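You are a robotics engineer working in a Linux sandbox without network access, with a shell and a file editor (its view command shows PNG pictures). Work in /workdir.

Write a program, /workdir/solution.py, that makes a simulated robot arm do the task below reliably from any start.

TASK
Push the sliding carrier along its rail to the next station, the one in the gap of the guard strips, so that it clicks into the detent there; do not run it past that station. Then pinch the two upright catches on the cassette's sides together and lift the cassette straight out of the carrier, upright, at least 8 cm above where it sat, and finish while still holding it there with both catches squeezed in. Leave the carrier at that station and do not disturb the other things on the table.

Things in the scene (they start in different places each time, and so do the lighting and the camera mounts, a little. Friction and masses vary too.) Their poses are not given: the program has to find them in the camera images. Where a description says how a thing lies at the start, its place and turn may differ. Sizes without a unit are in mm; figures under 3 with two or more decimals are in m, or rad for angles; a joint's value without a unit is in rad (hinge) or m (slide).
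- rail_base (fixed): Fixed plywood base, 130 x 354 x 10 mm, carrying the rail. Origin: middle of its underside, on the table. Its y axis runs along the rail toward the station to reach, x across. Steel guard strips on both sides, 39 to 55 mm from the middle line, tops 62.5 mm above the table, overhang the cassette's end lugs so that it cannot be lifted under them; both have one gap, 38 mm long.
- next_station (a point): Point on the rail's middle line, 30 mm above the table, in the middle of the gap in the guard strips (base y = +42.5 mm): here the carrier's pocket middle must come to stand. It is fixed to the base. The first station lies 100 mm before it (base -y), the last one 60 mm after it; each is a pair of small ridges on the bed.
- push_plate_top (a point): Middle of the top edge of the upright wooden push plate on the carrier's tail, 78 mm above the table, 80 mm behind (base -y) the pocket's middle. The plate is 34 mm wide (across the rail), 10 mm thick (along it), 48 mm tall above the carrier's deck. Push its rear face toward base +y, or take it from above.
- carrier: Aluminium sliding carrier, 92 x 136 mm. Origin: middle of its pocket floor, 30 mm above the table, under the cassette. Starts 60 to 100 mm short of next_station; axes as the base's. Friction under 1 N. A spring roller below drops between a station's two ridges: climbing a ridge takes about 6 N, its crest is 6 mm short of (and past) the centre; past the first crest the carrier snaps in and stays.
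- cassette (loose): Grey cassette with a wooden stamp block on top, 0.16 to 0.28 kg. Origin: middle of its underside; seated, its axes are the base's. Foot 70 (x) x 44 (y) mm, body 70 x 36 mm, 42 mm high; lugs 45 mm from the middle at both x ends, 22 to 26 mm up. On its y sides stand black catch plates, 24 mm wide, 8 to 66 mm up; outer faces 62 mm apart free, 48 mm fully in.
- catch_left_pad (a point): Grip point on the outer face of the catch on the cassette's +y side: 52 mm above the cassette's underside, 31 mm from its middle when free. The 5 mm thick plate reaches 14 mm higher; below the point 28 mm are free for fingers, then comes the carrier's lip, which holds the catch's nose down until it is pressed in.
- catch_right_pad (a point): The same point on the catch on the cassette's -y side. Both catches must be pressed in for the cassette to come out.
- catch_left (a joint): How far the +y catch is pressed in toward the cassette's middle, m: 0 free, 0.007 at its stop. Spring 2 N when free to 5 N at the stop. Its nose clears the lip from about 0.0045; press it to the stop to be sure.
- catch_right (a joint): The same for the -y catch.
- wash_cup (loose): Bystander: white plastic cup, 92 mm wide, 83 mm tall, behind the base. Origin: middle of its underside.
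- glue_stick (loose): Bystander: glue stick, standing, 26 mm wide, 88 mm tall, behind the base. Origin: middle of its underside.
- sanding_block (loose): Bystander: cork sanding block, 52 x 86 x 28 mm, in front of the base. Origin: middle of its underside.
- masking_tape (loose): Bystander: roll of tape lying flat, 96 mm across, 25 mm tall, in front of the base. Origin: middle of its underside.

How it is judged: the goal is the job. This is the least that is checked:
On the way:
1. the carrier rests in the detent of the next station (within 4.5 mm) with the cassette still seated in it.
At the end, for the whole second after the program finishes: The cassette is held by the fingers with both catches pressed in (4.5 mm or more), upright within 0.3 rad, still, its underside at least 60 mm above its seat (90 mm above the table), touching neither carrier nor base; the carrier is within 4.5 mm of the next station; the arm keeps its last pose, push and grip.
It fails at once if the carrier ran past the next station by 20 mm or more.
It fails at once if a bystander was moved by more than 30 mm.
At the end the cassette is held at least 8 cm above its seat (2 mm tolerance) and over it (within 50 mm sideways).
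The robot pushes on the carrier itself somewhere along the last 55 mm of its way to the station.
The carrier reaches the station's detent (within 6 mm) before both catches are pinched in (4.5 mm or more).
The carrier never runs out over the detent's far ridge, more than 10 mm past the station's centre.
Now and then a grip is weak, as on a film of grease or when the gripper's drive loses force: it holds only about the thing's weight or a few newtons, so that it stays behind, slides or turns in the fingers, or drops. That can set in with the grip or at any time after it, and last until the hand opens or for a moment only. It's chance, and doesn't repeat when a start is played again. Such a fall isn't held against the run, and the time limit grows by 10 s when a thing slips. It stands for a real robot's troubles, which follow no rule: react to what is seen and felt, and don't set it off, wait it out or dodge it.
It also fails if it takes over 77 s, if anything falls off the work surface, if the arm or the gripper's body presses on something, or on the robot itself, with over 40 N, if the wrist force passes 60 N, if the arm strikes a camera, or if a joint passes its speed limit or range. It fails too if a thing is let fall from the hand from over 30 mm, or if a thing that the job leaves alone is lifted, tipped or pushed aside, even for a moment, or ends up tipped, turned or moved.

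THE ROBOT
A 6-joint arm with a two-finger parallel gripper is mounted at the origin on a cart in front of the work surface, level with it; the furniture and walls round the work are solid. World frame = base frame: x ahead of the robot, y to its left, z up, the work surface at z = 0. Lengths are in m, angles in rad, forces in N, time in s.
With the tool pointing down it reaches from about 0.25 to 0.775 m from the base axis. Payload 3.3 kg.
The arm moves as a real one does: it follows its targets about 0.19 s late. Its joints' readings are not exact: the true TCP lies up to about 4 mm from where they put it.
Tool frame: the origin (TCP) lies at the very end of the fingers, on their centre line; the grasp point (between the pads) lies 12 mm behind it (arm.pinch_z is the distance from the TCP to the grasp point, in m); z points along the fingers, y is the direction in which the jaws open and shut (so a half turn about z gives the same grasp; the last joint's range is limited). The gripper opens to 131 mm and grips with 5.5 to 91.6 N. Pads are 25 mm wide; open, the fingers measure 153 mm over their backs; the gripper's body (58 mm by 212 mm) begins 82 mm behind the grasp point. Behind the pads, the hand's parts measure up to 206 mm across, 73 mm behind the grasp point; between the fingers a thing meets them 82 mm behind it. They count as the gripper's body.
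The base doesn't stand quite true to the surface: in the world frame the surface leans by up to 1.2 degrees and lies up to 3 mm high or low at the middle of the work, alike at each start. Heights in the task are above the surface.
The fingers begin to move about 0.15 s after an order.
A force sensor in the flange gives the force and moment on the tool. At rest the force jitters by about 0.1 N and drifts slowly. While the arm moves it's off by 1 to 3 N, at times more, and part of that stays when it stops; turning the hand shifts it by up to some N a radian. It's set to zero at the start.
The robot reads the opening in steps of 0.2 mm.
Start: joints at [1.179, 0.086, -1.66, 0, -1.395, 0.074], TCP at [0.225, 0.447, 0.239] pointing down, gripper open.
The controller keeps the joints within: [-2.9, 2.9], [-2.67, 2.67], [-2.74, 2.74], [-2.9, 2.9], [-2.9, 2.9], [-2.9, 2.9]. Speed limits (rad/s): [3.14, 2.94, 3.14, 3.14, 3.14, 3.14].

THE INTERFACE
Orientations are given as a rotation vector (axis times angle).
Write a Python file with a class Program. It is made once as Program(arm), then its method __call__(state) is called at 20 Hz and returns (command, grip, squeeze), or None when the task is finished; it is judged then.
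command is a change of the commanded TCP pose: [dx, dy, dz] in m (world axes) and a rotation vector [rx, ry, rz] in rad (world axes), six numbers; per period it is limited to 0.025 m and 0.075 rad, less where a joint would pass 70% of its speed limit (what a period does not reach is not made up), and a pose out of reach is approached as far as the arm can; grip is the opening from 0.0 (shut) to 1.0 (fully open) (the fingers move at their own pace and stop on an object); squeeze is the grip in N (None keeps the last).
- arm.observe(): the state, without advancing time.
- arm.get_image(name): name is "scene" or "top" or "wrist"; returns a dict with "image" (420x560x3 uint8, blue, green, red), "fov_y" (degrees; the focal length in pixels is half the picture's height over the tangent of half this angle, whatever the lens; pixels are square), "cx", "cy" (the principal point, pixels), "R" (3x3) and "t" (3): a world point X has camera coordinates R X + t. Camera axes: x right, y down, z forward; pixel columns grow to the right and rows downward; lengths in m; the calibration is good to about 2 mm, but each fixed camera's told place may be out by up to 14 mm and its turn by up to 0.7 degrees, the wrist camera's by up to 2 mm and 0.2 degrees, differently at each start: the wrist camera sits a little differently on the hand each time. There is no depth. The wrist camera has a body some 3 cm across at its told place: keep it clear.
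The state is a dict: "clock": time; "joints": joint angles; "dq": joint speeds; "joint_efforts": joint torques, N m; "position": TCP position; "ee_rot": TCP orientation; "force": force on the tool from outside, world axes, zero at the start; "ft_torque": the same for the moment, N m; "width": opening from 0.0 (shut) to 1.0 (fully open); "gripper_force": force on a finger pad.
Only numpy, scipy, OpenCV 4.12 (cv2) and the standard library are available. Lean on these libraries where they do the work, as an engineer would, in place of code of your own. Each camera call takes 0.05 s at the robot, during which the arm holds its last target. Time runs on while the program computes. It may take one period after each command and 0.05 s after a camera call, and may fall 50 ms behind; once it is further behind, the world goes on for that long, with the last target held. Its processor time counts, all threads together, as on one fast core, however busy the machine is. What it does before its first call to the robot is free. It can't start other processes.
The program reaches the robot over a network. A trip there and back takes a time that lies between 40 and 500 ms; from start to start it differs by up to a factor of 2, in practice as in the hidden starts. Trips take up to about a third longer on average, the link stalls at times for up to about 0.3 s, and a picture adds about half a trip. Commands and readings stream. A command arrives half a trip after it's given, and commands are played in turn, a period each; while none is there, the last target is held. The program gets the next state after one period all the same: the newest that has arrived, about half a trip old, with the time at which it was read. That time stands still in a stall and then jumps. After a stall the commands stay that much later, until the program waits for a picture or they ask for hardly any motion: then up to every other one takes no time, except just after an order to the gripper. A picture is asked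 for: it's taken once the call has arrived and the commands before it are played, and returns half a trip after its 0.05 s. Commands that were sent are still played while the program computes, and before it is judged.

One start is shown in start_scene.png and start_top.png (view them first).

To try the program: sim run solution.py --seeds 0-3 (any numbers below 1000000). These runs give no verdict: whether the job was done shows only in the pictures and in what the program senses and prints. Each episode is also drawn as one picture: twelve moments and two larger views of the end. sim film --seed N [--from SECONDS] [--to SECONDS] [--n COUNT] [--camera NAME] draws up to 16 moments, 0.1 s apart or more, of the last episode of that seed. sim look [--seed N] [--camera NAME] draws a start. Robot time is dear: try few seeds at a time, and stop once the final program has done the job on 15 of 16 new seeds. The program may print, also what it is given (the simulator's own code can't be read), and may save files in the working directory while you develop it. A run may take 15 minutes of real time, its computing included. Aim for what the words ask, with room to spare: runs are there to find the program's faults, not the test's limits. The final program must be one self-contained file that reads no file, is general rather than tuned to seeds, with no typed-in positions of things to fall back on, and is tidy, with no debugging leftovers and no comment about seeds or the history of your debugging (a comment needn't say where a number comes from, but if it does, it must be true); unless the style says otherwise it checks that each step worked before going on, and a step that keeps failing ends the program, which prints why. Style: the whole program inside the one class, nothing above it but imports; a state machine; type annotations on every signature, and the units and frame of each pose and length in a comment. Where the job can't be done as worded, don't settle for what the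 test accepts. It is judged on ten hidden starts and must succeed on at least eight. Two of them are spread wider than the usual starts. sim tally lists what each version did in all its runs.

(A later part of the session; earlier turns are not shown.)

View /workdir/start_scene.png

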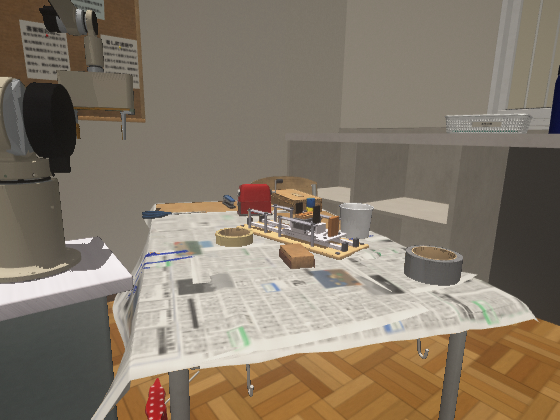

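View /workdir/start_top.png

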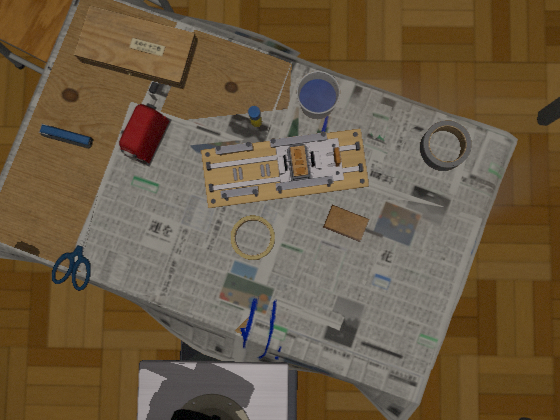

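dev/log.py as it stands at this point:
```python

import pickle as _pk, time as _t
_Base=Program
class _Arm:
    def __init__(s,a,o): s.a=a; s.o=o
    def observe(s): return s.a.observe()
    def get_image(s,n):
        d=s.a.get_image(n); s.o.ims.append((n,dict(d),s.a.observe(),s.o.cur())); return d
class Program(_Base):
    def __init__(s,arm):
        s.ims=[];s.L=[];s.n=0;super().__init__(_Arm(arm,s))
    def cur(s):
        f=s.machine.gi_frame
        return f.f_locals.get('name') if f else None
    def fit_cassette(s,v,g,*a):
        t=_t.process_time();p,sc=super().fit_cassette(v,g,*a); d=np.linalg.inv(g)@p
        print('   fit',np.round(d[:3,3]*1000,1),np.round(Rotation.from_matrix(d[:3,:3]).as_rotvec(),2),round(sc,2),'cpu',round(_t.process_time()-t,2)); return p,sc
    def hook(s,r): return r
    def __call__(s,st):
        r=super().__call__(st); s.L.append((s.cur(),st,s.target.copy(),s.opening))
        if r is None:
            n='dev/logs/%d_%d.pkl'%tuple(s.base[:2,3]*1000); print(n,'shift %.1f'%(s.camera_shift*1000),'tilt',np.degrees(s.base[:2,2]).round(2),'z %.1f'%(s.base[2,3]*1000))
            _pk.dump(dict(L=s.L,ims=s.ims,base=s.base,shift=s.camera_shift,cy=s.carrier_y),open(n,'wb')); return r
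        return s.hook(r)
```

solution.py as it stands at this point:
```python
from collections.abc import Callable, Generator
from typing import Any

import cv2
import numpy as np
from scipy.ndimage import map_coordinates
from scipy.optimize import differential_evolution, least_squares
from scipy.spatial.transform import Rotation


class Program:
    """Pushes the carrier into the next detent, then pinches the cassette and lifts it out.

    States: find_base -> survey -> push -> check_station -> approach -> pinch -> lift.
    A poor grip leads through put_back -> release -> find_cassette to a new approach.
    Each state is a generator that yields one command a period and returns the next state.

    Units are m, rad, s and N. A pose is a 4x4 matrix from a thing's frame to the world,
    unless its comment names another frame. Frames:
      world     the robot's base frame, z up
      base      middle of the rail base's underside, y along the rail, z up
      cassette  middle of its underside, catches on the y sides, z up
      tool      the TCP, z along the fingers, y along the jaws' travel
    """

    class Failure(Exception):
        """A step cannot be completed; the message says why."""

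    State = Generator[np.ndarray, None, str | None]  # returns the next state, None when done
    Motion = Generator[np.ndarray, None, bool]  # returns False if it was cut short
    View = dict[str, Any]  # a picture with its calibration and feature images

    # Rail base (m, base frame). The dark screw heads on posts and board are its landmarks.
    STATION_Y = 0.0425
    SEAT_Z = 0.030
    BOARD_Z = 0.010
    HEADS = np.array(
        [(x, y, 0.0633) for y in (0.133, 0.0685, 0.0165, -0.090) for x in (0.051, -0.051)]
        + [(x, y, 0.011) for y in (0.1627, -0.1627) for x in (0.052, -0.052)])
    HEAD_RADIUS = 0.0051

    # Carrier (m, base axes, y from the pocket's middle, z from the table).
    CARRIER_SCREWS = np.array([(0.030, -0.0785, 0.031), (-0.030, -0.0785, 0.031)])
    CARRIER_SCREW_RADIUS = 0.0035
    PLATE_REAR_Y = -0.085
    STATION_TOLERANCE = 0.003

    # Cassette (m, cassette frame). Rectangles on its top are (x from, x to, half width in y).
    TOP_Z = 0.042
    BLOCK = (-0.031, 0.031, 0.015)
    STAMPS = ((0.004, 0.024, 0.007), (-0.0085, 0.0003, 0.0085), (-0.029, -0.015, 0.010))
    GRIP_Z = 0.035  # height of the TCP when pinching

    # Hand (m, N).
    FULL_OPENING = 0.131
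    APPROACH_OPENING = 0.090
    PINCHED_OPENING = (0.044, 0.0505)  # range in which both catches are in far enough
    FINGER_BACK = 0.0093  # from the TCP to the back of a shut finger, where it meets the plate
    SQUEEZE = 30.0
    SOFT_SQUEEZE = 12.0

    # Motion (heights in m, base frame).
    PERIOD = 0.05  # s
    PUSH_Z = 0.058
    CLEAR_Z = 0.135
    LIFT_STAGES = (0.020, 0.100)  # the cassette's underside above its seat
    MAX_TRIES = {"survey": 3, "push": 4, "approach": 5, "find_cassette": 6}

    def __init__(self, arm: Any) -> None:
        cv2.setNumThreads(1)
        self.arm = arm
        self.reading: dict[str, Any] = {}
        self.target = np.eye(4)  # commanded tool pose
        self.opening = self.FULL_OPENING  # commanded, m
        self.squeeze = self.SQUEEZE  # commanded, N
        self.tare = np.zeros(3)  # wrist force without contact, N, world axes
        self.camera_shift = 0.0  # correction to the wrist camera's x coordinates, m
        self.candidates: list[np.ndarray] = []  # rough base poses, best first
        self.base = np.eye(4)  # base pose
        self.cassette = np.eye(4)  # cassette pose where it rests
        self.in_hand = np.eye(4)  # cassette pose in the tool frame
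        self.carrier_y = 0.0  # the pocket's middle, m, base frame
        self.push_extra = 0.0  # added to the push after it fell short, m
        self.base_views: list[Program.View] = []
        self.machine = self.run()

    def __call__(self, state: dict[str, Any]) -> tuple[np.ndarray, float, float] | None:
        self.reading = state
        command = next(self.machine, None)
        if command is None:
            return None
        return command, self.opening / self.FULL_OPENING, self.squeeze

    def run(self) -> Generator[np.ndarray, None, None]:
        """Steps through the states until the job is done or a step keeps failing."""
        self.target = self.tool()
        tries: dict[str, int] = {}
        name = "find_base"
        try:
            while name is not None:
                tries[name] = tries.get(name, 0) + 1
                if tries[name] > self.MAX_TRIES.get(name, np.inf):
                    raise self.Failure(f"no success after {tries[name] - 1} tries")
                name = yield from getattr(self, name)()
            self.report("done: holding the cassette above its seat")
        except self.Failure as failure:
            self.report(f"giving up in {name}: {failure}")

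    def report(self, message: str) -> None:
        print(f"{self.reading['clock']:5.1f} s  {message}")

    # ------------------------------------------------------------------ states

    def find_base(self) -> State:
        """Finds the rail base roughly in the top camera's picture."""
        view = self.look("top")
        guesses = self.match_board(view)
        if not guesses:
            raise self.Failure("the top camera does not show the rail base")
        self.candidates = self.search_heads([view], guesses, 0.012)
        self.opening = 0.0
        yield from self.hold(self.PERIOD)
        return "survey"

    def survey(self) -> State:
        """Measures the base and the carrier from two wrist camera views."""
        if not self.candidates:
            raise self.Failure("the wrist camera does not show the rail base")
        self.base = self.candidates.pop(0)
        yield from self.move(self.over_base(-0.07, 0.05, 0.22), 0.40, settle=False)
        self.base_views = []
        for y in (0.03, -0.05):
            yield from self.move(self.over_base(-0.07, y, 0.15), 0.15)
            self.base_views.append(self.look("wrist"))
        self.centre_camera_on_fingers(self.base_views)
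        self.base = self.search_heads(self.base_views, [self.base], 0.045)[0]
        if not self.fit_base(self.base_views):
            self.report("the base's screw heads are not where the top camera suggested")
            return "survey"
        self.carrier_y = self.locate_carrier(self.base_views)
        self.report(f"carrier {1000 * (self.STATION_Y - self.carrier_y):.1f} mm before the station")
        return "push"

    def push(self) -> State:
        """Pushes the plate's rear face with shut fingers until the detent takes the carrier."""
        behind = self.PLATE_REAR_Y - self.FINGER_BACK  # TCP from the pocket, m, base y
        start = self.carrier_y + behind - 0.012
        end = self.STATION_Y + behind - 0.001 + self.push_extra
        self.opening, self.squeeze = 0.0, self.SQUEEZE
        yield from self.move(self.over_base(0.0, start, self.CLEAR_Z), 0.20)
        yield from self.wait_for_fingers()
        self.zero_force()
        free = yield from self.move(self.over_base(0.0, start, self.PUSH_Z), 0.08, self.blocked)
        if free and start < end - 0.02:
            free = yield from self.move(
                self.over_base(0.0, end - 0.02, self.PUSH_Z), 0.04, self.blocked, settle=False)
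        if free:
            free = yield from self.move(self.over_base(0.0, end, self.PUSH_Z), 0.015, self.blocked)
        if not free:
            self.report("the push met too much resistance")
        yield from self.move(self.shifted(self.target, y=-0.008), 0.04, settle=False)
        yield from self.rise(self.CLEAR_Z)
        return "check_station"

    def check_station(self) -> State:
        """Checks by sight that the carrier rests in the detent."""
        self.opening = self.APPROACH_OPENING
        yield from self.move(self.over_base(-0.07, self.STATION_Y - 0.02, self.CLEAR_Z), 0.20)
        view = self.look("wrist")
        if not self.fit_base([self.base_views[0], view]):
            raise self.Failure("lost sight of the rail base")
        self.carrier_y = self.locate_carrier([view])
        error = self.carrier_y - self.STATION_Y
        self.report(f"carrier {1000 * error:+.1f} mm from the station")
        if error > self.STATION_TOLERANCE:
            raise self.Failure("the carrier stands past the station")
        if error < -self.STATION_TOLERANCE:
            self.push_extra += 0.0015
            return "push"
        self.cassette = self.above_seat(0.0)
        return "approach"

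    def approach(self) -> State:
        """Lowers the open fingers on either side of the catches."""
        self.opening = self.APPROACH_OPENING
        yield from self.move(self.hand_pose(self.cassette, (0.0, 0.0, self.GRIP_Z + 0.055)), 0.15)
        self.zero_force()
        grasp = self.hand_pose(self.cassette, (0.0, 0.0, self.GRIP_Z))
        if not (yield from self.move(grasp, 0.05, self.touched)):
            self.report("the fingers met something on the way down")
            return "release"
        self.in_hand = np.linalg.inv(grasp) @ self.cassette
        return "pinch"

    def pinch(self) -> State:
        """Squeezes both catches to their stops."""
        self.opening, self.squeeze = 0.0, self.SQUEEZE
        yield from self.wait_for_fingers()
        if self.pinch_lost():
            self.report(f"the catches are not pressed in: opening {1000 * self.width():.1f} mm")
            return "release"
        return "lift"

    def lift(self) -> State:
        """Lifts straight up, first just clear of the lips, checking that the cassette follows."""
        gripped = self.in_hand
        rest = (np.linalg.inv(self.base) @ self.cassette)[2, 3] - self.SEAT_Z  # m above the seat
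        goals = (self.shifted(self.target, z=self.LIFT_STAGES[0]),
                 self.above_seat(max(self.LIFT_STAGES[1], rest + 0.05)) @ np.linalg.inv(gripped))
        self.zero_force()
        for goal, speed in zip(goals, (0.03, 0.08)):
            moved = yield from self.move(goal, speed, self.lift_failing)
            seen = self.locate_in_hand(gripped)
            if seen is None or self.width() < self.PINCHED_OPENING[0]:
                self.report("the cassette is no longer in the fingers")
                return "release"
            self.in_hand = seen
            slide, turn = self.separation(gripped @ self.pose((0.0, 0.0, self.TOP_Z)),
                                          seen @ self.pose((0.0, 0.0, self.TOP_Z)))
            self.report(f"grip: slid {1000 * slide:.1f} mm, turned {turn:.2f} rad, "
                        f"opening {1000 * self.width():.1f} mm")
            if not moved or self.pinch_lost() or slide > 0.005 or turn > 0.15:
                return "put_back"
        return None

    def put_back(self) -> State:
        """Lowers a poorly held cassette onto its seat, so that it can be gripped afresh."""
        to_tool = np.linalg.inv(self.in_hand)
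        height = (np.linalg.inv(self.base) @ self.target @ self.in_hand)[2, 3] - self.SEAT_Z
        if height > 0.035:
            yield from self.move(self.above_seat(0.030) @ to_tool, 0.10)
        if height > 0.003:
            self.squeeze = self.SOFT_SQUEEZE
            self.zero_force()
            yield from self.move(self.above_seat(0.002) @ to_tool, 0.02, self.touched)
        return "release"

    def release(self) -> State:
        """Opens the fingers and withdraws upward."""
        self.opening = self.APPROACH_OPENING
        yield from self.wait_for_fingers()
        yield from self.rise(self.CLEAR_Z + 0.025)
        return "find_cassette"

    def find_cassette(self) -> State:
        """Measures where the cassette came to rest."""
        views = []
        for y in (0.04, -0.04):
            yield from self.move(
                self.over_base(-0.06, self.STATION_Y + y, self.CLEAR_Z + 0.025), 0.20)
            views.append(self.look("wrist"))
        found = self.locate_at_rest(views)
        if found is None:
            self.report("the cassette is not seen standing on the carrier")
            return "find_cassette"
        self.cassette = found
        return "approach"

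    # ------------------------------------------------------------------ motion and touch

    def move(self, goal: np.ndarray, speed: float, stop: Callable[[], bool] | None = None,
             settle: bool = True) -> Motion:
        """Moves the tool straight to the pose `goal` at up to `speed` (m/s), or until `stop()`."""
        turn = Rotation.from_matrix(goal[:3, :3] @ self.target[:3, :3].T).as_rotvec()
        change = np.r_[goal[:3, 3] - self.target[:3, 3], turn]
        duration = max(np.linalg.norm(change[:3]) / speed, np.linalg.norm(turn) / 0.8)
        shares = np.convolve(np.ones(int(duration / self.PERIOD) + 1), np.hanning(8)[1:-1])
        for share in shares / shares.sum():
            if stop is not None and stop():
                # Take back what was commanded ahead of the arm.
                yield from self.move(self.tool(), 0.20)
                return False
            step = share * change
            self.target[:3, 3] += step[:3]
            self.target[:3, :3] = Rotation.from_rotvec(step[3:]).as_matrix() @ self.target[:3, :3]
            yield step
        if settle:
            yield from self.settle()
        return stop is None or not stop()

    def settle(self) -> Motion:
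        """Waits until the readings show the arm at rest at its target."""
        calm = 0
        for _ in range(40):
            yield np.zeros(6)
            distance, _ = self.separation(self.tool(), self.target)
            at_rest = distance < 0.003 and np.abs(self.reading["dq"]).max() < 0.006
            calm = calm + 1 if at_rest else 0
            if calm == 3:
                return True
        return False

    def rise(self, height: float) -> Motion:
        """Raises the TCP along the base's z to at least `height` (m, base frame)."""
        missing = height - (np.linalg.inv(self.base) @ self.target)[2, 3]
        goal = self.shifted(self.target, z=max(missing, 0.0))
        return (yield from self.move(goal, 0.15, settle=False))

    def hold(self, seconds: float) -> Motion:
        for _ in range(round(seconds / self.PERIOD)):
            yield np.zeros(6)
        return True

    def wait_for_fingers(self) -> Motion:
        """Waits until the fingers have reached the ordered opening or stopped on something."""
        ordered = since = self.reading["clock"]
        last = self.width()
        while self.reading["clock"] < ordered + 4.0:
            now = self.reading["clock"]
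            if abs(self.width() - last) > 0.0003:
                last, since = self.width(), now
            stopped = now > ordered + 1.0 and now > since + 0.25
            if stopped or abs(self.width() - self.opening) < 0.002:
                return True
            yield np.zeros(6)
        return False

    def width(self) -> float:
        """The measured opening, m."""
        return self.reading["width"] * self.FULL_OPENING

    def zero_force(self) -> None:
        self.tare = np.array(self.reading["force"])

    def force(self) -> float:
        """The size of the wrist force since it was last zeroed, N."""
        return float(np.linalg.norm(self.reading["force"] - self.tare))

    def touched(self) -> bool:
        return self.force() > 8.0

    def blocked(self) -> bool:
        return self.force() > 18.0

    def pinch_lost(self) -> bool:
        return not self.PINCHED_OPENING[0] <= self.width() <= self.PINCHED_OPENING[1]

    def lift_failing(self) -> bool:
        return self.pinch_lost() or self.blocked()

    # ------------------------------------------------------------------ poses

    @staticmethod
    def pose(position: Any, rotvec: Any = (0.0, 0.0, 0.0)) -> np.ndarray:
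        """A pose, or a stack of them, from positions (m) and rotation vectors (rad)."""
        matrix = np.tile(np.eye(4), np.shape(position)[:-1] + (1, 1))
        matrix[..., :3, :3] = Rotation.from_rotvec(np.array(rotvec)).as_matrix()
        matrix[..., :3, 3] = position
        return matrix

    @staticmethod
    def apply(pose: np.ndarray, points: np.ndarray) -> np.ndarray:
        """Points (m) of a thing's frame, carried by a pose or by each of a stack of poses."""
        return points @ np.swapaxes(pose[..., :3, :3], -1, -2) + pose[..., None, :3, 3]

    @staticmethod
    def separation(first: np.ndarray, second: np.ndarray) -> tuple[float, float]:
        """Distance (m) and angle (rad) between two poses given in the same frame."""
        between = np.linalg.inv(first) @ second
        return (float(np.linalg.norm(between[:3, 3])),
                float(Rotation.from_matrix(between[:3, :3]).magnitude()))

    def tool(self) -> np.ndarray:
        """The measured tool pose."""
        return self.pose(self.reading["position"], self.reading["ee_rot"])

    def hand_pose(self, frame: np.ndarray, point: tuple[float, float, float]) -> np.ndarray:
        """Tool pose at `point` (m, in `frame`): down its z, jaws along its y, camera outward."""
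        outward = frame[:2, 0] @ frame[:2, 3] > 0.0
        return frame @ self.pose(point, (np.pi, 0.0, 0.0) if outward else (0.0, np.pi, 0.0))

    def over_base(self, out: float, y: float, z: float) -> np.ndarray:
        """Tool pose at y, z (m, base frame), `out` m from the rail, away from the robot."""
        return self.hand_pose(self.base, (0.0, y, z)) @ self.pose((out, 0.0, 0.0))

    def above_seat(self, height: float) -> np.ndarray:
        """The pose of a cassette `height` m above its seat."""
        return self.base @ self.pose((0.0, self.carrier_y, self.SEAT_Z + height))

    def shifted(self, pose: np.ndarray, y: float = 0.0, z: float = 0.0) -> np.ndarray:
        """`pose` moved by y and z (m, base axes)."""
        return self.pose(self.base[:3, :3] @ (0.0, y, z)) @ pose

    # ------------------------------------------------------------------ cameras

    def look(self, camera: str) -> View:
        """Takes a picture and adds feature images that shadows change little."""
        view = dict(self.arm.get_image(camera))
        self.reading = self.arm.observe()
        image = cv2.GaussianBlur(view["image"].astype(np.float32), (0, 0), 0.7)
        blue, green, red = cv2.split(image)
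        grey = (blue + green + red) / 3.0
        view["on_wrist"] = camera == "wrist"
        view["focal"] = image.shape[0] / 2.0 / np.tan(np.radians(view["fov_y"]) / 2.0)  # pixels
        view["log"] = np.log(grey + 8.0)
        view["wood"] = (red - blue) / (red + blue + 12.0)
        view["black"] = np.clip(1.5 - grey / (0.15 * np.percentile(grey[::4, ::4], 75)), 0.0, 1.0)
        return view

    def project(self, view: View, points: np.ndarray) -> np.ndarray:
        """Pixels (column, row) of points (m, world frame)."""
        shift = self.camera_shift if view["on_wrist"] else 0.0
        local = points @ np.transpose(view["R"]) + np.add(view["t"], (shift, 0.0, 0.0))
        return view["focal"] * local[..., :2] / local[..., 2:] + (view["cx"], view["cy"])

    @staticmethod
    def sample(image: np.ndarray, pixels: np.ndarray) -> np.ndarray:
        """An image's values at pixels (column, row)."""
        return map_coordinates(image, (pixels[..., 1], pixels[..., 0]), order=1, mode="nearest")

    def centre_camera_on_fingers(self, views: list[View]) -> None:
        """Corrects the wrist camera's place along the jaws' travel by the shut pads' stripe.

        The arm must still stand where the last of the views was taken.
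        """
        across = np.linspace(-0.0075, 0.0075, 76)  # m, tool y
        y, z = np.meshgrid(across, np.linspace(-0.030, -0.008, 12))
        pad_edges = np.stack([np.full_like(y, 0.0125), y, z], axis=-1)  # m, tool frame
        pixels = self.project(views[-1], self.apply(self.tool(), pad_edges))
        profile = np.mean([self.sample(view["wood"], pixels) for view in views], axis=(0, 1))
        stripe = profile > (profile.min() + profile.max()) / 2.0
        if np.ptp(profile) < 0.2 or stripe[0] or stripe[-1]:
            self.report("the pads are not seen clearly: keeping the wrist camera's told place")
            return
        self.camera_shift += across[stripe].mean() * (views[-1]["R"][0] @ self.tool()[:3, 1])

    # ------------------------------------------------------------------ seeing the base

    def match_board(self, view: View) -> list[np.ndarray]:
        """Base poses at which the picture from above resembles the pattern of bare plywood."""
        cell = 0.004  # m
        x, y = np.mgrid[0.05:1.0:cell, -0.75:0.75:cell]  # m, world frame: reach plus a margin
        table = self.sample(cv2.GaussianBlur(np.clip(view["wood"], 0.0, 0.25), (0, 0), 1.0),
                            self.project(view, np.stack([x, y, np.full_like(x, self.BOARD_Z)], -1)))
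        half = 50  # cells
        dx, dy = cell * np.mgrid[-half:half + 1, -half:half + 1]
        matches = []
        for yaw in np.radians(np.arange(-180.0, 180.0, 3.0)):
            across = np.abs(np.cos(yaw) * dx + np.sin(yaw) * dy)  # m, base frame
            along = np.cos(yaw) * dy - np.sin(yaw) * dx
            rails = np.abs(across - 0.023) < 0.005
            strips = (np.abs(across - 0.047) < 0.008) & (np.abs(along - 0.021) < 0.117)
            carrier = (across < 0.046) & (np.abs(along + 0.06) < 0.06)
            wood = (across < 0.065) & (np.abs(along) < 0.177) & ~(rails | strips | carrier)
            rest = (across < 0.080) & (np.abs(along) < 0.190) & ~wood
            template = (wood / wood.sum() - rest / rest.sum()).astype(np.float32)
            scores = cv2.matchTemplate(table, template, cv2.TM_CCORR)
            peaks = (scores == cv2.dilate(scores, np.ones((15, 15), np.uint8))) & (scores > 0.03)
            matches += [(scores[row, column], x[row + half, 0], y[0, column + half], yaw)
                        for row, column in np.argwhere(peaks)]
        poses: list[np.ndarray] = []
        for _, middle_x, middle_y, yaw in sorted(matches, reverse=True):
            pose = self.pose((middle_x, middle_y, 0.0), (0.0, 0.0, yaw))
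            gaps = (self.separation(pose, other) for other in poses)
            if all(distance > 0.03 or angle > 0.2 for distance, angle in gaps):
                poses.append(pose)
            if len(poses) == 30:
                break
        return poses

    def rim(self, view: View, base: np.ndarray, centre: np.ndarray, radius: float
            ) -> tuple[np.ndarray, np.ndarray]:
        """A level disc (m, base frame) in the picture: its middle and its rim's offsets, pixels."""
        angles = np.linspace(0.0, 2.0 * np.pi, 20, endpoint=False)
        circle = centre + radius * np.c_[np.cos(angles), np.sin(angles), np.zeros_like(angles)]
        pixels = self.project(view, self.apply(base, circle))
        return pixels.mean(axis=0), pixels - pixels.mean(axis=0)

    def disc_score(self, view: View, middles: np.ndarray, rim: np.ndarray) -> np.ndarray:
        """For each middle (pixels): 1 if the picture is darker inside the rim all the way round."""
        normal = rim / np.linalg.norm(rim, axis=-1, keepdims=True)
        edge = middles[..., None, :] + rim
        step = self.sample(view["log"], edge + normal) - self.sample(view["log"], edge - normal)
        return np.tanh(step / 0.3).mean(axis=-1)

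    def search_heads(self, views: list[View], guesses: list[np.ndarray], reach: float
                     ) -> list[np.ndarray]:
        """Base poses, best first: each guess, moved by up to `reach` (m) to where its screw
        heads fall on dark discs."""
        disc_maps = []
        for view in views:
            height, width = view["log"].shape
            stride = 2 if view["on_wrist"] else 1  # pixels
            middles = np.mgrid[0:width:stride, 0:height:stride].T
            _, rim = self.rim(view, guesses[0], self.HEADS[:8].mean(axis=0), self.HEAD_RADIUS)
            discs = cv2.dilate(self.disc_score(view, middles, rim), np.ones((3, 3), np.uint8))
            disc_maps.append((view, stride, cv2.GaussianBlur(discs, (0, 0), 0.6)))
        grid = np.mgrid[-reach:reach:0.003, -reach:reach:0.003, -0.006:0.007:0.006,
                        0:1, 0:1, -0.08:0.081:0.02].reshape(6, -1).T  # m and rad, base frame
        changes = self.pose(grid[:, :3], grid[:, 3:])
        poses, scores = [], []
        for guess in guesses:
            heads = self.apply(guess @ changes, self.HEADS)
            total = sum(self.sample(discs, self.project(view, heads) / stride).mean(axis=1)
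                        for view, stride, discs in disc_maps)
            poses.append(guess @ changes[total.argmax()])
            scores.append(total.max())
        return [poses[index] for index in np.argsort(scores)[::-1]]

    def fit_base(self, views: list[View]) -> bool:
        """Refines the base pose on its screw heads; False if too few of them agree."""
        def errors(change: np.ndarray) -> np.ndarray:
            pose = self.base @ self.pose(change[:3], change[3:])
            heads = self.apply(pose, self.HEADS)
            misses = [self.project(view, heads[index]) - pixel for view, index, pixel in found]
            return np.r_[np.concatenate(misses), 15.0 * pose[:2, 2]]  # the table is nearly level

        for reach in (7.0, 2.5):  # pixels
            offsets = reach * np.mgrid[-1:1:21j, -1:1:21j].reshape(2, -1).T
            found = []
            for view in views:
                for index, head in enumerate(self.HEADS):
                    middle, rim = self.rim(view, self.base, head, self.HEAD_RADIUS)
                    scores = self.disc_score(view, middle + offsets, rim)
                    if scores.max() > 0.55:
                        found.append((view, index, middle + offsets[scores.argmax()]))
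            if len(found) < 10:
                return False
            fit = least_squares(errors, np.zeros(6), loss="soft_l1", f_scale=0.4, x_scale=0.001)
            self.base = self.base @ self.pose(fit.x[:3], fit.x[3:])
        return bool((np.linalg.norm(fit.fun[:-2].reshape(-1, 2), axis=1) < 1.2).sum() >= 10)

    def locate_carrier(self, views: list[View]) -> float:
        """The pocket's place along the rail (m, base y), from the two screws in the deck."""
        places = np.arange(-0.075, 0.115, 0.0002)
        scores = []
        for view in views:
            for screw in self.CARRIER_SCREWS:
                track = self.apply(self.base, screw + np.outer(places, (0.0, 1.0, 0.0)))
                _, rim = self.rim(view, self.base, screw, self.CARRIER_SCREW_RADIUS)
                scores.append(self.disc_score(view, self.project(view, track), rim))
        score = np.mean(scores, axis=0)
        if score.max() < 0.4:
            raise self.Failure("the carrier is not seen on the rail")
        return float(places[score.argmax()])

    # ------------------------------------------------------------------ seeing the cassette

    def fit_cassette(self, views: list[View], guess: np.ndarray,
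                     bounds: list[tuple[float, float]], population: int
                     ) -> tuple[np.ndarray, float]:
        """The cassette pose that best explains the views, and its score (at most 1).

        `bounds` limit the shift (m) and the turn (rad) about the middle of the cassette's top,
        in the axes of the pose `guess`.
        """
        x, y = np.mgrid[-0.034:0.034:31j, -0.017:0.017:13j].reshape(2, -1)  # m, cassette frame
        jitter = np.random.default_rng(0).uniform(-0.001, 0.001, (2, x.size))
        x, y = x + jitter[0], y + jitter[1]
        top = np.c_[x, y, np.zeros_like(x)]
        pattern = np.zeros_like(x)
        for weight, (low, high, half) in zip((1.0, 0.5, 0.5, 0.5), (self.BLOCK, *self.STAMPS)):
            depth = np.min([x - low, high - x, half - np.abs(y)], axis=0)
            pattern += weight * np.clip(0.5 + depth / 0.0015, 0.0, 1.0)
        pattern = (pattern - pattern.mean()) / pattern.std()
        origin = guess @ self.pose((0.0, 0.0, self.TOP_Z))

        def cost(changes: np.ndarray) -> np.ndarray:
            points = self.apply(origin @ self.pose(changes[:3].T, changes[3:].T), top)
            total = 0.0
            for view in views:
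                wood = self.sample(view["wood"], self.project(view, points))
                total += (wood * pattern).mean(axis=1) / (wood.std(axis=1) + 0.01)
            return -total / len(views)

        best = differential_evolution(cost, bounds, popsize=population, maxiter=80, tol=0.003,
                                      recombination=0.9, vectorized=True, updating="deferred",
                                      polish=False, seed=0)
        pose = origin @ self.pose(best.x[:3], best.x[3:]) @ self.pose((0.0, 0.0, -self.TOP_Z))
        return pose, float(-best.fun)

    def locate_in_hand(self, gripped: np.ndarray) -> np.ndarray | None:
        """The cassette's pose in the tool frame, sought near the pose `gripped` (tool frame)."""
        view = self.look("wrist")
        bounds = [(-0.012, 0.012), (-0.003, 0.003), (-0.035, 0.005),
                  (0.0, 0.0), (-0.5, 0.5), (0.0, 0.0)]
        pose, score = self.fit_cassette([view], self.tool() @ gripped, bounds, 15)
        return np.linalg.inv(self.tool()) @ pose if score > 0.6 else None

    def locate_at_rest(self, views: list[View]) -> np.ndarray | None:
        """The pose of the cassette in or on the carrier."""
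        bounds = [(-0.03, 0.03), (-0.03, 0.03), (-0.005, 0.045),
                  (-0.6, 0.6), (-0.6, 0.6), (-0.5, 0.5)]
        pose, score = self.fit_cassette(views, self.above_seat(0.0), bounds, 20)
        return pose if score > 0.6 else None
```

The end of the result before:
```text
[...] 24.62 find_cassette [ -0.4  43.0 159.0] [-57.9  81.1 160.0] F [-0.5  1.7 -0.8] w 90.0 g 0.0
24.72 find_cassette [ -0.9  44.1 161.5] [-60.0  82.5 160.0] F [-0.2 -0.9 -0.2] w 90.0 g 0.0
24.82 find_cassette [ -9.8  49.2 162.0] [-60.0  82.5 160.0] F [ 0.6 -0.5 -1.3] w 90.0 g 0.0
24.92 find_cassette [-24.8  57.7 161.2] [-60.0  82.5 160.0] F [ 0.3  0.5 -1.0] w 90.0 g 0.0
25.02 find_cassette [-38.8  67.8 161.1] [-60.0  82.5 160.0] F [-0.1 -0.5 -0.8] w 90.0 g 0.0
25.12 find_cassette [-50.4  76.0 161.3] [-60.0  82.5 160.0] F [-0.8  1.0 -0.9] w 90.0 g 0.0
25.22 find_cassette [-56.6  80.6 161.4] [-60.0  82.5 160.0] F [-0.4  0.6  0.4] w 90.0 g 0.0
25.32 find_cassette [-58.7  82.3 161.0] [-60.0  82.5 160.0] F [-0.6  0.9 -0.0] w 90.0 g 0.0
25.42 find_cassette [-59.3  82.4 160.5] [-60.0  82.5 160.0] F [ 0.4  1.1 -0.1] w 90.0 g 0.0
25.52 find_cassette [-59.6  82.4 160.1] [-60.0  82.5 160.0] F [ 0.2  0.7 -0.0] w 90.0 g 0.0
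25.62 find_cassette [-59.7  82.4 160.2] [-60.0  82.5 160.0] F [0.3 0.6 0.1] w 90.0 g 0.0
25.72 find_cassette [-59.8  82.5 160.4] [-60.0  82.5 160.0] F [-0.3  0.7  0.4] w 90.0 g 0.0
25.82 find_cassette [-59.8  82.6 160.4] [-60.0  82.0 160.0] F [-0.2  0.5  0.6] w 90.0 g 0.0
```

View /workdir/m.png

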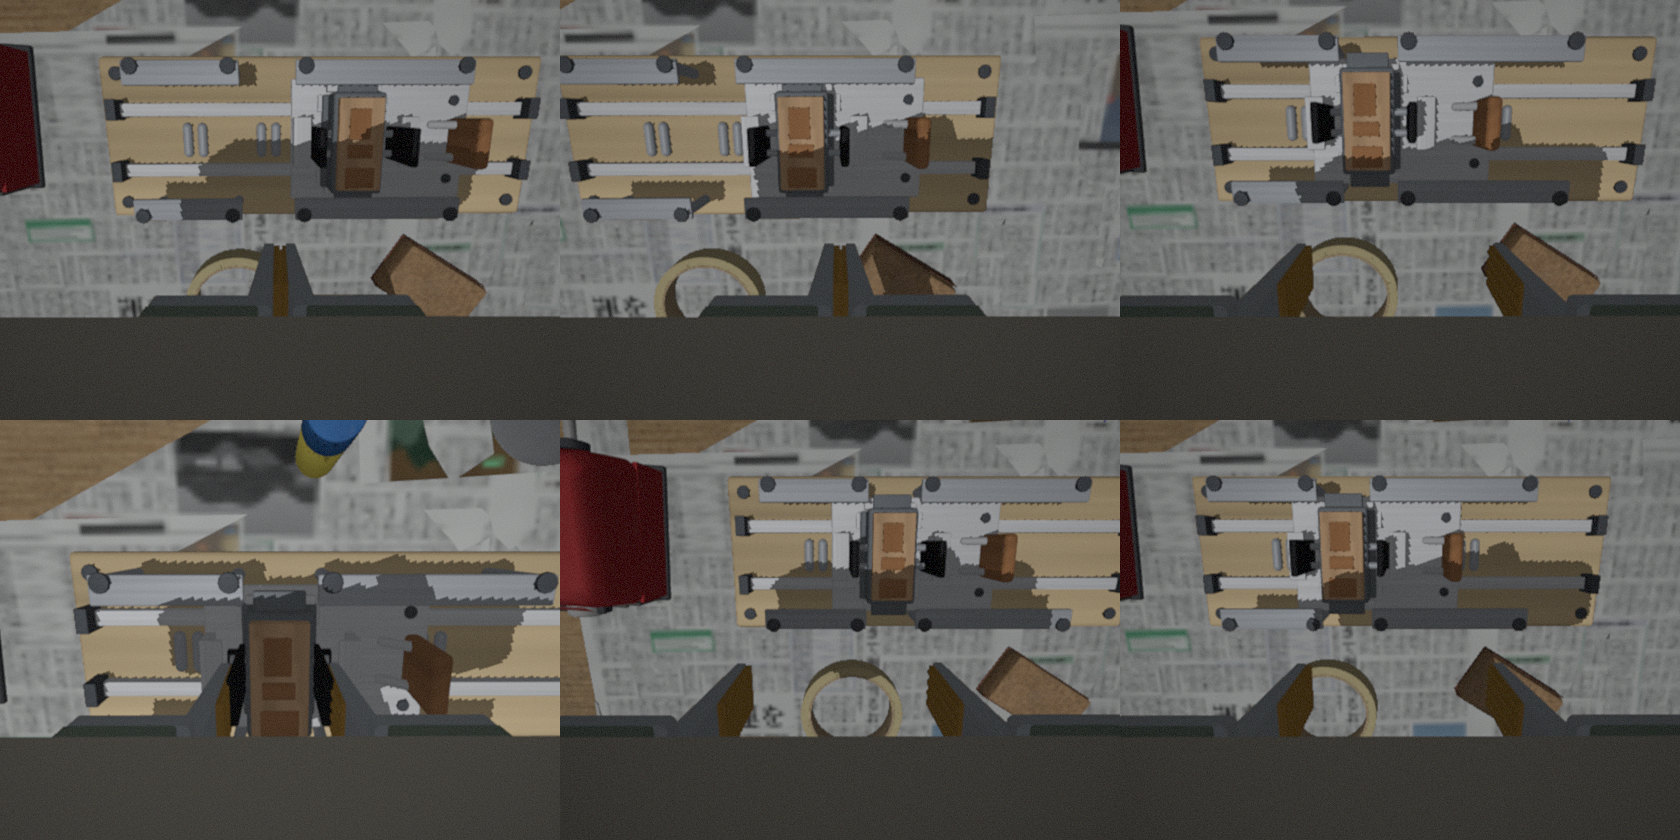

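```bash
cd /workdir; python3 - <<'E'
s=open('solution.py').read()
s=s.replace("-0.0785","-0.078").replace("(0.044, 0.0505)","(0.041, 0.0505)").replace("SOFT_SQUEEZE = 12.0","SOFT_SQUEEZE = 14.0")
s=s.replace('''        """Squeezes both catches to their stops."""
        self.opening, self.squeeze = 0.0, self.SQUEEZE''','''        """Squeezes both catches to their stops, softly, as pinching also presses on the seat."""
        self.opening, self.squeeze = 0.0, self.SOFT_SQUEEZE''')
s=s.replace('''        self.zero_force()
        for goal, speed in zip(goals, (0.03, 0.08)):
            moved = yield from self.move(goal, speed, self.lift_failing)
''','''        for goal, speed, squeeze in zip(goals, (0.03, 0.08), (self.SOFT_SQUEEZE, self.SQUEEZE)):
            self.squeeze = squeeze
            moved = yield from self.move(goal, speed, self.lift_failing)
''').replace("        return self.pinch_lost() or self.blocked()","""        snagged = self.tare[2] - self.reading["force"][2] > 12.0
        return snagged or self.pinch_lost()""")
open('solution.py','w').write(s)
E
cat solution.py dev/log.py > dev/run.py; sim run dev/run.py --seeds 2-5
```

```text
seed 2: ran (26.24 s, 1.12 s of it while the program computed)
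  peaks (forces smoothed over 0.04 s; joint_speed as a share of its limit): {'wrist_N': 12.9, 'joint_speed': 0.26}
  printed:
      6.2 s  carrier 70.5 mm before the station
     16.5 s  carrier +0.3 mm from the station
       fit [ 2.4 -0.   0.9] [-0.   -0.02 -0.  ] 0.9 cpu 0.03
     22.9 s  grip: slid 1.8 mm, turned 0.02 rad, opening 46.7 mm
       fit [2.7 0.  1.5] [ 0.   -0.02  0.  ] 0.9 cpu 0.03
     24.9 s  grip: slid 2.5 mm, turned 0.02 rad, opening 45.1 mm
     24.9 s  done: holding the cassette above its seat
    dev/logs/574_-138.pkl shift 0.5 tilt [-0.99 -0.17] z 2.4
seed 3: ran (27.28 s, 1.18 s of it while the program computed)
  peaks (forces smoothed over 0.04 s; joint_speed as a share of its limit): {'wrist_N': 14.05, 'joint_speed': 0.39}
  printed:
      6.4 s  carrier 82.5 mm before the station
     17.7 s  carrier -0.1 mm from the station
       fit [ 6.1 -0.1  0.9] [-0.   -0.09 -0.  ] 0.88 cpu 0.03
     23.7 s  grip: slid 2.5 mm, turned 0.09 rad, opening 46.6 mm
       fit [ 5.2 -0.  -0.5] [ 0.   -0.08 -0.  ] 0.88 cpu 0.03
     25.9 s  grip: slid 2.1 mm, turned 0.08 rad, opening 45.1 mm
     25.9 s  done: holding the cassette above its seat
    dev/logs/445_-277.pkl shift 0.2 tilt [-0.9  -0.47] z -0.0
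seed 4: stopped at 77.00 s: out of time (77.0 s, 1.58 s of it while the program computed)
  peaks (forces smoothed over 0.04 s; joint_speed as a share of its limit): {'wrist_N': 13.18, 'joint_speed': 0.28}
  printed:
      6.1 s  carrier 84.9 mm before the station
     16.9 s  carrier +0.1 mm from the station
       fit [10.4 -0.1 -1.1] [-0.   -0.18  0.  ] 0.86 cpu 0.04
     23.0 s  grip: slid 3.4 mm, turned 0.18 rad, opening 46.7 mm
       fit [0.1 0.7 0.3] [-0.01 -0.    0.01] 0.92 cpu 0.12
       fit [ 9.7 -0.1 -2.1] [-0.   -0.18 -0.  ] 0.86 cpu 0.02
     35.7 s  grip: slid 3.5 mm, turned 0.18 rad, opening 46.7 mm
       fit [-0.7  0.6  0.1] [-0.01 -0.    0.01] 0.92 cpu 0.12
       fit [10.1 -0.  -1.2] [-0.   -0.17  0.  ] 0.87 cpu 0.03
     48.2 s  grip: slid 3.6 mm, turned 0.17 rad, opening 46.7 mm
       fit [-0.7 -0.4  0.8] [-0.03  0.02  0.  ] 0.92 cpu 0.14
       fit [ 9.5  0.1 -2.4] [ 0.   -0.17  0.  ] 0.86 cpu 0.03
     61.1 s  grip: slid 3.9 mm, turned 0.17 rad, opening 46.9 mm
       fit [-0.3  0.7  0.7] [-0.01  0.02  0.  ] 0.92 cpu 0.15
       fit [ 9.8 -0.  -1.7] [-0.   -0.17 -0.  ] 0.87 cpu 0.04
     73.4 s  grip: slid 3.5 mm, turned 0.17 rad, opening 46.7 mm
seed 5: stopped at 77.00 s: out of time (77.0 s, 1.78 s of it while the program computed)
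  peaks (forces smoothed over 0.04 s; joint_speed as a share of its limit): {'wrist_N': 11.86, 'joint_speed': 0.31}
  printed:
      6.0 s  carrier 84.3 mm before the station
     17.2 s  carrier +0.3 mm from the station
       fit [11.3 -0.  -1.3] [ 0.   -0.19  0.  ] 0.85 cpu 0.03
     23.3 s  grip: slid 3.9 mm, turned 0.19 rad, opening 46.7 mm
       fit [ 0.2 -0.1 -0.5] [-0.03 -0.    0.01] 0.92 cpu 0.14
       fit [11.6 -0.2 -1.3] [-0.  -0.2  0. ] 0.85 cpu 0.03
     36.3 s  grip: slid 3.8 mm, turned 0.20 rad, opening 46.7 mm
       fit [-2.7 -1.8  0.8] [-0.06  0.06  0.01] 0.91 cpu 0.18
       fit [11.6  0.1 -0.7] [ 0.  -0.2 -0. ] 0.85 cpu 0.02
     49.8 s  grip: slid 3.7 mm, turned 0.20 rad, opening 47.3 mm
       fit [-1.3 -1.1 -0.3] [-0.05  0.03  0.01] 0.9 cpu 0.16
       fit [12.1  0.  -0.5] [-0.   -0.21  0.  ] 0.85 cpu 0.03
     62.6 s  grip: slid 3.5 mm, turned 0.21 rad, opening 47.1 mm
       fit [-2.4  0.3 -0.4] [-0.01  0.05  0.  ] 0.91 cpu 0.13
       fit [11.7 -0.  -0.3] [-0.   -0.19 -0.  ] 0.85 cpu 0.03
     75.3 s  grip: slid 3.8 mm, turned 0.19 rad, opening 46.7 mm
seed 2 drawn, picture: /workdir/pics/film_8_2.png
seed 3 drawn, picture: /workdir/pics/film_8_3.png
seed 4 drawn, picture: /workdir/pics/film_8_4.png
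seed 5 drawn, picture: /workdir/pics/film_8_5.png
4 run
```

```bash
cd /workdir; sim film --seed 5 --from 20 --to 24 --n 4 --camera wrist; cat > dev/t1.py <<'E'
import sys,glob,pickle,time;sys.path.insert(0,'.')
from solution import *
O=[]
for f in ['574_-138','445_-277']:
    D=pickle.load(open(f'dev/logs/{f}.pkl','rb'))
    for n,d,st,c in D['ims'][-2:]: O.append(cv2.resize(cv2.convertScaleAbs(d['image'][150:340,200:360],alpha=2),None,fx=3,fy=3))
cv2.imwrite('m.png',np.hstack(O))
E
python3 dev/t1.py
```

View /workdir/m.png

View /workdir/pics/film_8_3.png

```text
picture: /workdir/pics/part_0_5.png
```

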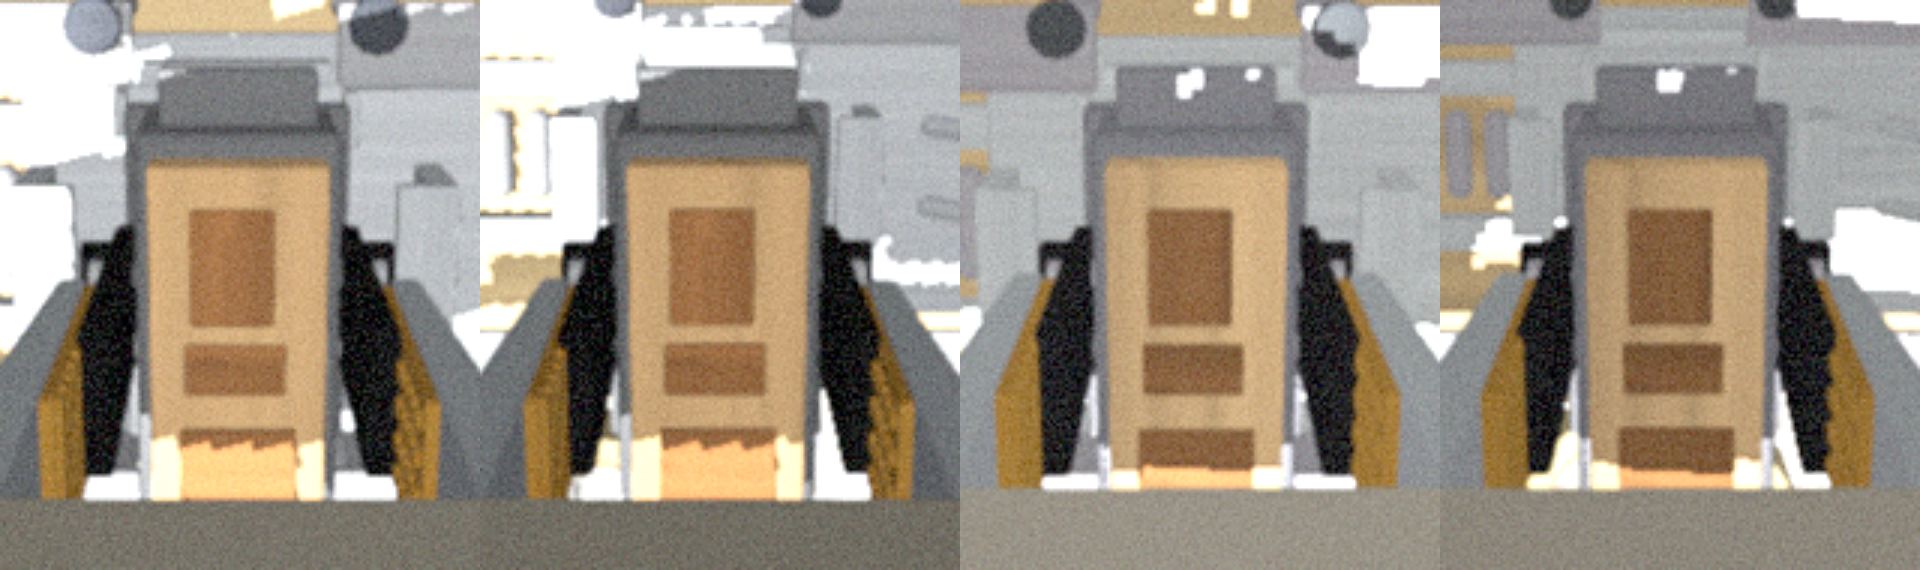

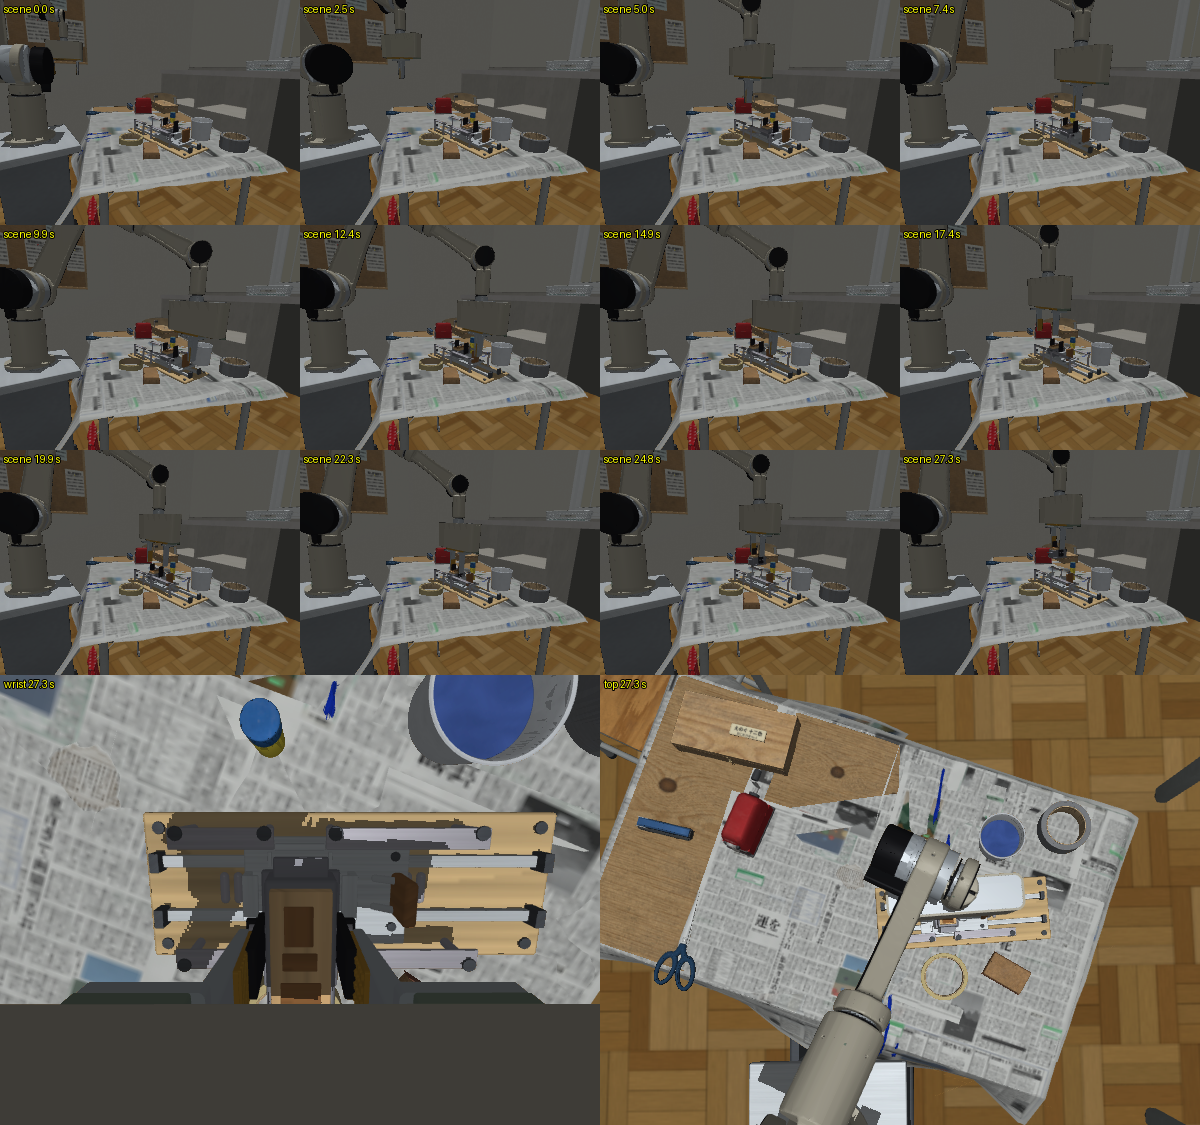

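```bash
cd /workdir; python3 - <<'E'
s=open('solution.py').read()
a=s.index("    def fit_cassette(")
s=s[:a]+'''    def fit_cassette(self, views: list[View], guess: np.ndarray,
                     bounds: list[tuple[float, float]], held: bool) -> tuple[np.ndarray, float]:
        """The cassette pose that best explains the views, and its score (at most 1).

        It matches the stamp block's pattern and the catches' black tops. `bounds` limit the
        shift (m) and the turn (rad) about the middle of the block's top, in the axes of `guess`.
        """
        # Model points are in m, cassette axes, from the middle of the block's top.
        origin = guess @ self.pose((0.0, 0.0, self.TOP_Z))
        top = np.mgrid[-0.034:0.034:35j, -0.017:0.017:17j, 0:1].reshape(3, -1).T
        top[:, :2] += np.random.default_rng(0).uniform(-0.001, 0.001, (len(top), 2))
        outer = self.CATCH_FACE_Y[1]
        if held:
            outer = np.clip(self.width() / 2.0, *self.CATCH_FACE_Y)
            hidden_by_hand = self.apply(np.linalg.inv(self.tool()) @ origin, top)[:, 0] < -0.014
            top = top[~hidden_by_hand]
        catches = np.array([(x, side * (outer - inset), self.CATCH_TOP_Z - self.TOP_Z)
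                            for x in (-0.011, -0.008, 0.0, 0.008, 0.011)
                            for side in (1, -1) for inset in (0.001, 0.004)])
        pattern = np.zeros(len(top))
        for weight, (low, high, half) in zip((1.0, 0.5, 0.5, 0.5), (self.BLOCK, *self.STAMPS)):
            depth = np.min([top[:, 0] - low, high - top[:, 0], half - np.abs(top[:, 1])], axis=0)
            pattern += weight * np.clip(0.5 + depth / 0.0015, 0.0, 1.0)
        pattern = (pattern - pattern.mean()) / pattern.std()

        def cost(changes: np.ndarray) -> np.ndarray:
            poses = origin @ self.pose(changes[:3].T, changes[3:].T)
            total = 0.0
            for view in views:
                wood = self.sample(view["wood"], self.project(view, self.apply(poses, top)))
                black = self.sample(view["black"], self.project(view, self.apply(poses, catches)))
                likeness = (wood * pattern).mean(axis=1) / (wood.std(axis=1) + 0.01)
                total += 0.85 * likeness + 0.15 * black.mean(axis=1)
            return -total / len(views)

        best = differential_evolution(cost, bounds, popsize=25, maxiter=80, tol=0.001,
                                      recombination=0.9, vectorized=True, updating="deferred",
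                                      polish=False, seed=self.random)
        pose = origin @ self.pose(best.x[:3], best.x[3:]) @ self.pose((0.0, 0.0, -self.TOP_Z))
        return pose, float(-best.fun)

    def locate_in_hand(self, expected: np.ndarray) -> np.ndarray | None:
        """The cassette's pose in the tool frame, sought near the pose `expected` (tool frame)."""
        view = self.look("wrist")
        bounds = [(-0.012, 0.012), (-0.003, 0.003), (-0.035, 0.008),
                  (0.0, 0.0), (-0.5, 0.5), (0.0, 0.0)]
        pose, score = self.fit_cassette([view], self.tool() @ expected, bounds, True)
        return np.linalg.inv(self.tool()) @ pose if score > 0.65 else None

    def locate_at_rest(self, views: list[View]) -> np.ndarray | None:
        """The pose of the cassette in or on the carrier."""
        bounds = [(-0.03, 0.03), (-0.03, 0.03), (-0.005, 0.045),
                  (-0.6, 0.6), (-0.6, 0.6), (-0.5, 0.5)]
        pose, score = self.fit_cassette(views, self.above_seat(0.0), bounds, False)
        return pose if score > 0.75 else None
'''
s=s.replace("    GRIP_Z = ","    CATCH_TOP_Z = 0.066\n    CATCH_FACE_Y = (0.024, 0.031)  # outer face: pressed in, free\n    GRIP_Z = ")
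s=s.replace("        self.machine = self.run()","        self.random = np.random.default_rng(0)\n        self.machine = self.run()")
s=s.replace('''            return "release"
        return "lift"''','''            return "release"
        seen = self.locate_in_hand(self.in_hand)
        if seen is None:
            self.report("the cassette is not seen between the fingers")
            return "release"
        self.in_hand = seen
        return "lift"''')
open('solution.py','w').write(s)
t=open('dev/log.py').read().replace("        if r is None:\n","        if r is None or (st['clock']>74 and not s.n):\n            s.n=1\n").replace("open(n,'wb')); return r","open(n,'wb'))\n        if r is None: return r")
open('dev/log.py','w').write(t)
E
cat solution.py dev/log.py > dev/run.py; sim run dev/run.py --seeds 4-7
```

```text
seed 4: ran (26.9 s, 1.32 s of it while the program computed)
  peaks (forces smoothed over 0.04 s; joint_speed as a share of its limit): {'wrist_N': 13.04, 'joint_speed': 0.24}
  printed:
      6.1 s  carrier 84.7 mm before the station
     17.1 s  carrier +0.1 mm from the station
       fit [-2.9 -0.1 -4.1] [0.   0.05 0.  ] 0.82 cpu 0.06
       fit [-1.4 -0.  -0.8] [ 0.    0.02 -0.  ] 0.82 cpu 0.08
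     23.4 s  grip: slid 0.9 mm, turned 0.02 rad, opening 46.7 mm
       fit [-0.9  0.2  1.7] [0.   0.03 0.  ] 0.81 cpu 0.07
     25.5 s  grip: slid 1.8 mm, turned 0.03 rad, opening 45.3 mm
     25.5 s  done: holding the cassette above its seat
    dev/logs/566_-113.pkl shift 0.2 tilt [-0.91 -0.33] z 0.9
seed 5: ran (27.28 s, 1.33 s of it while the program computed)
  peaks (forces smoothed over 0.04 s; joint_speed as a share of its limit): {'wrist_N': 12.38, 'joint_speed': 0.32}
  printed:
      6.0 s  carrier 84.3 mm before the station
     17.5 s  carrier +0.3 mm from the station
       fit [-3.7 -0.  -6.1] [ 0.    0.07 -0.  ] 0.88 cpu 0.06
       fit [-0.8 -0.1 -0.1] [0.   0.02 0.  ] 0.88 cpu 0.06
     23.7 s  grip: slid 0.1 mm, turned 0.02 rad, opening 46.7 mm
       fit [-1.8 -0.  -3.5] [ 0.    0.02 -0.  ] 0.87 cpu 0.07
     25.8 s  grip: slid 3.7 mm, turned 0.02 rad, opening 45.3 mm
     25.8 s  done: holding the cassette above its seat
    dev/logs/533_-183.pkl shift 0.7 tilt [-0.99 -0.33] z 0.9
seed 6: ran (26.93 s, 1.26 s of it while the program computed)
  peaks (forces smoothed over 0.04 s; joint_speed as a share of its limit): {'wrist_N': 13.16, 'joint_speed': 0.33}
  printed:
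      6.1 s  carrier 74.3 mm before the station
     16.9 s  carrier +0.3 mm from the station
       fit [-2.1 -0.1 -4.3] [-0.    0.05 -0.  ] 0.89 cpu 0.06
       fit [-0.5  0.  -3. ] [0. 0. 0.] 0.88 cpu 0.06
     23.4 s  grip: slid 3.0 mm, turned 0.00 rad, opening 46.6 mm
       fit [-2.6  0.3 -3.1] [0.   0.05 0.  ] 0.86 cpu 0.06
     25.5 s  grip: slid 3.2 mm, turned 0.05 rad, opening 44.9 mm
     25.5 s  done: holding the cassette above its seat
    dev/logs/541_-210.pkl shift 0.7 tilt [-0.9  -0.46] z 3.1
seed 7: ran (44.84 s, 1.8 s of it while the program computed)
  peaks (forces smoothed over 0.04 s; joint_speed as a share of its limit): {'wrist_N': 13.06, 'joint_speed': 0.29}
  printed:
      6.1 s  carrier 64.9 mm before the station
     16.8 s  carrier +0.1 mm from the station
       fit [ 0.6 -0.1 -2.1] [-0.  0.  0.] 0.9 cpu 0.07
       fit [-1.7 -0.  -1.8] [-0.    0.03 -0.  ] 0.9 cpu 0.06
     23.3 s  grip: slid 1.8 mm, turned 0.03 rad, opening 46.6 mm
       fit [-2.5 -0.  -5.2] [-0.    0.04 -0.  ] 0.89 cpu 0.07
     25.5 s  grip: slid 5.3 mm, turned 0.04 rad, opening 45.1 mm
       fit [-2.4  0.3 -3.4] [-0.01  0.05 -0.  ] 0.81 cpu 0.38
       fit [ 1.4 -0.2  0.9] [-0. -0.  0.] 0.9 cpu 0.06
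       fit [-2.1  0.1 -1. ] [-0.    0.04  0.  ] 0.89 cpu 0.05
     41.2 s  grip: slid 1.2 mm, turned 0.04 rad, opening 46.7 mm
       fit [-3.5  0.1 -3.8] [-0.    0.06  0.  ] 0.88 cpu 0.06
     43.4 s  grip: slid 4.0 mm, turned 0.06 rad, opening 45.4 mm
     43.4 s  done: holding the cassette above its seat
    dev/logs/527_-161.pkl shift -0.4 tilt [-0.76 -0.31] z 1.9
seed 4 drawn, picture: /workdir/pics/film_12_4.png
seed 5 drawn, picture: /workdir/pics/film_12_5.png
seed 6 drawn, picture: /workdir/pics/film_12_6.png
seed 7 drawn, picture: /workdir/pics/film_12_7.png
4 run
```

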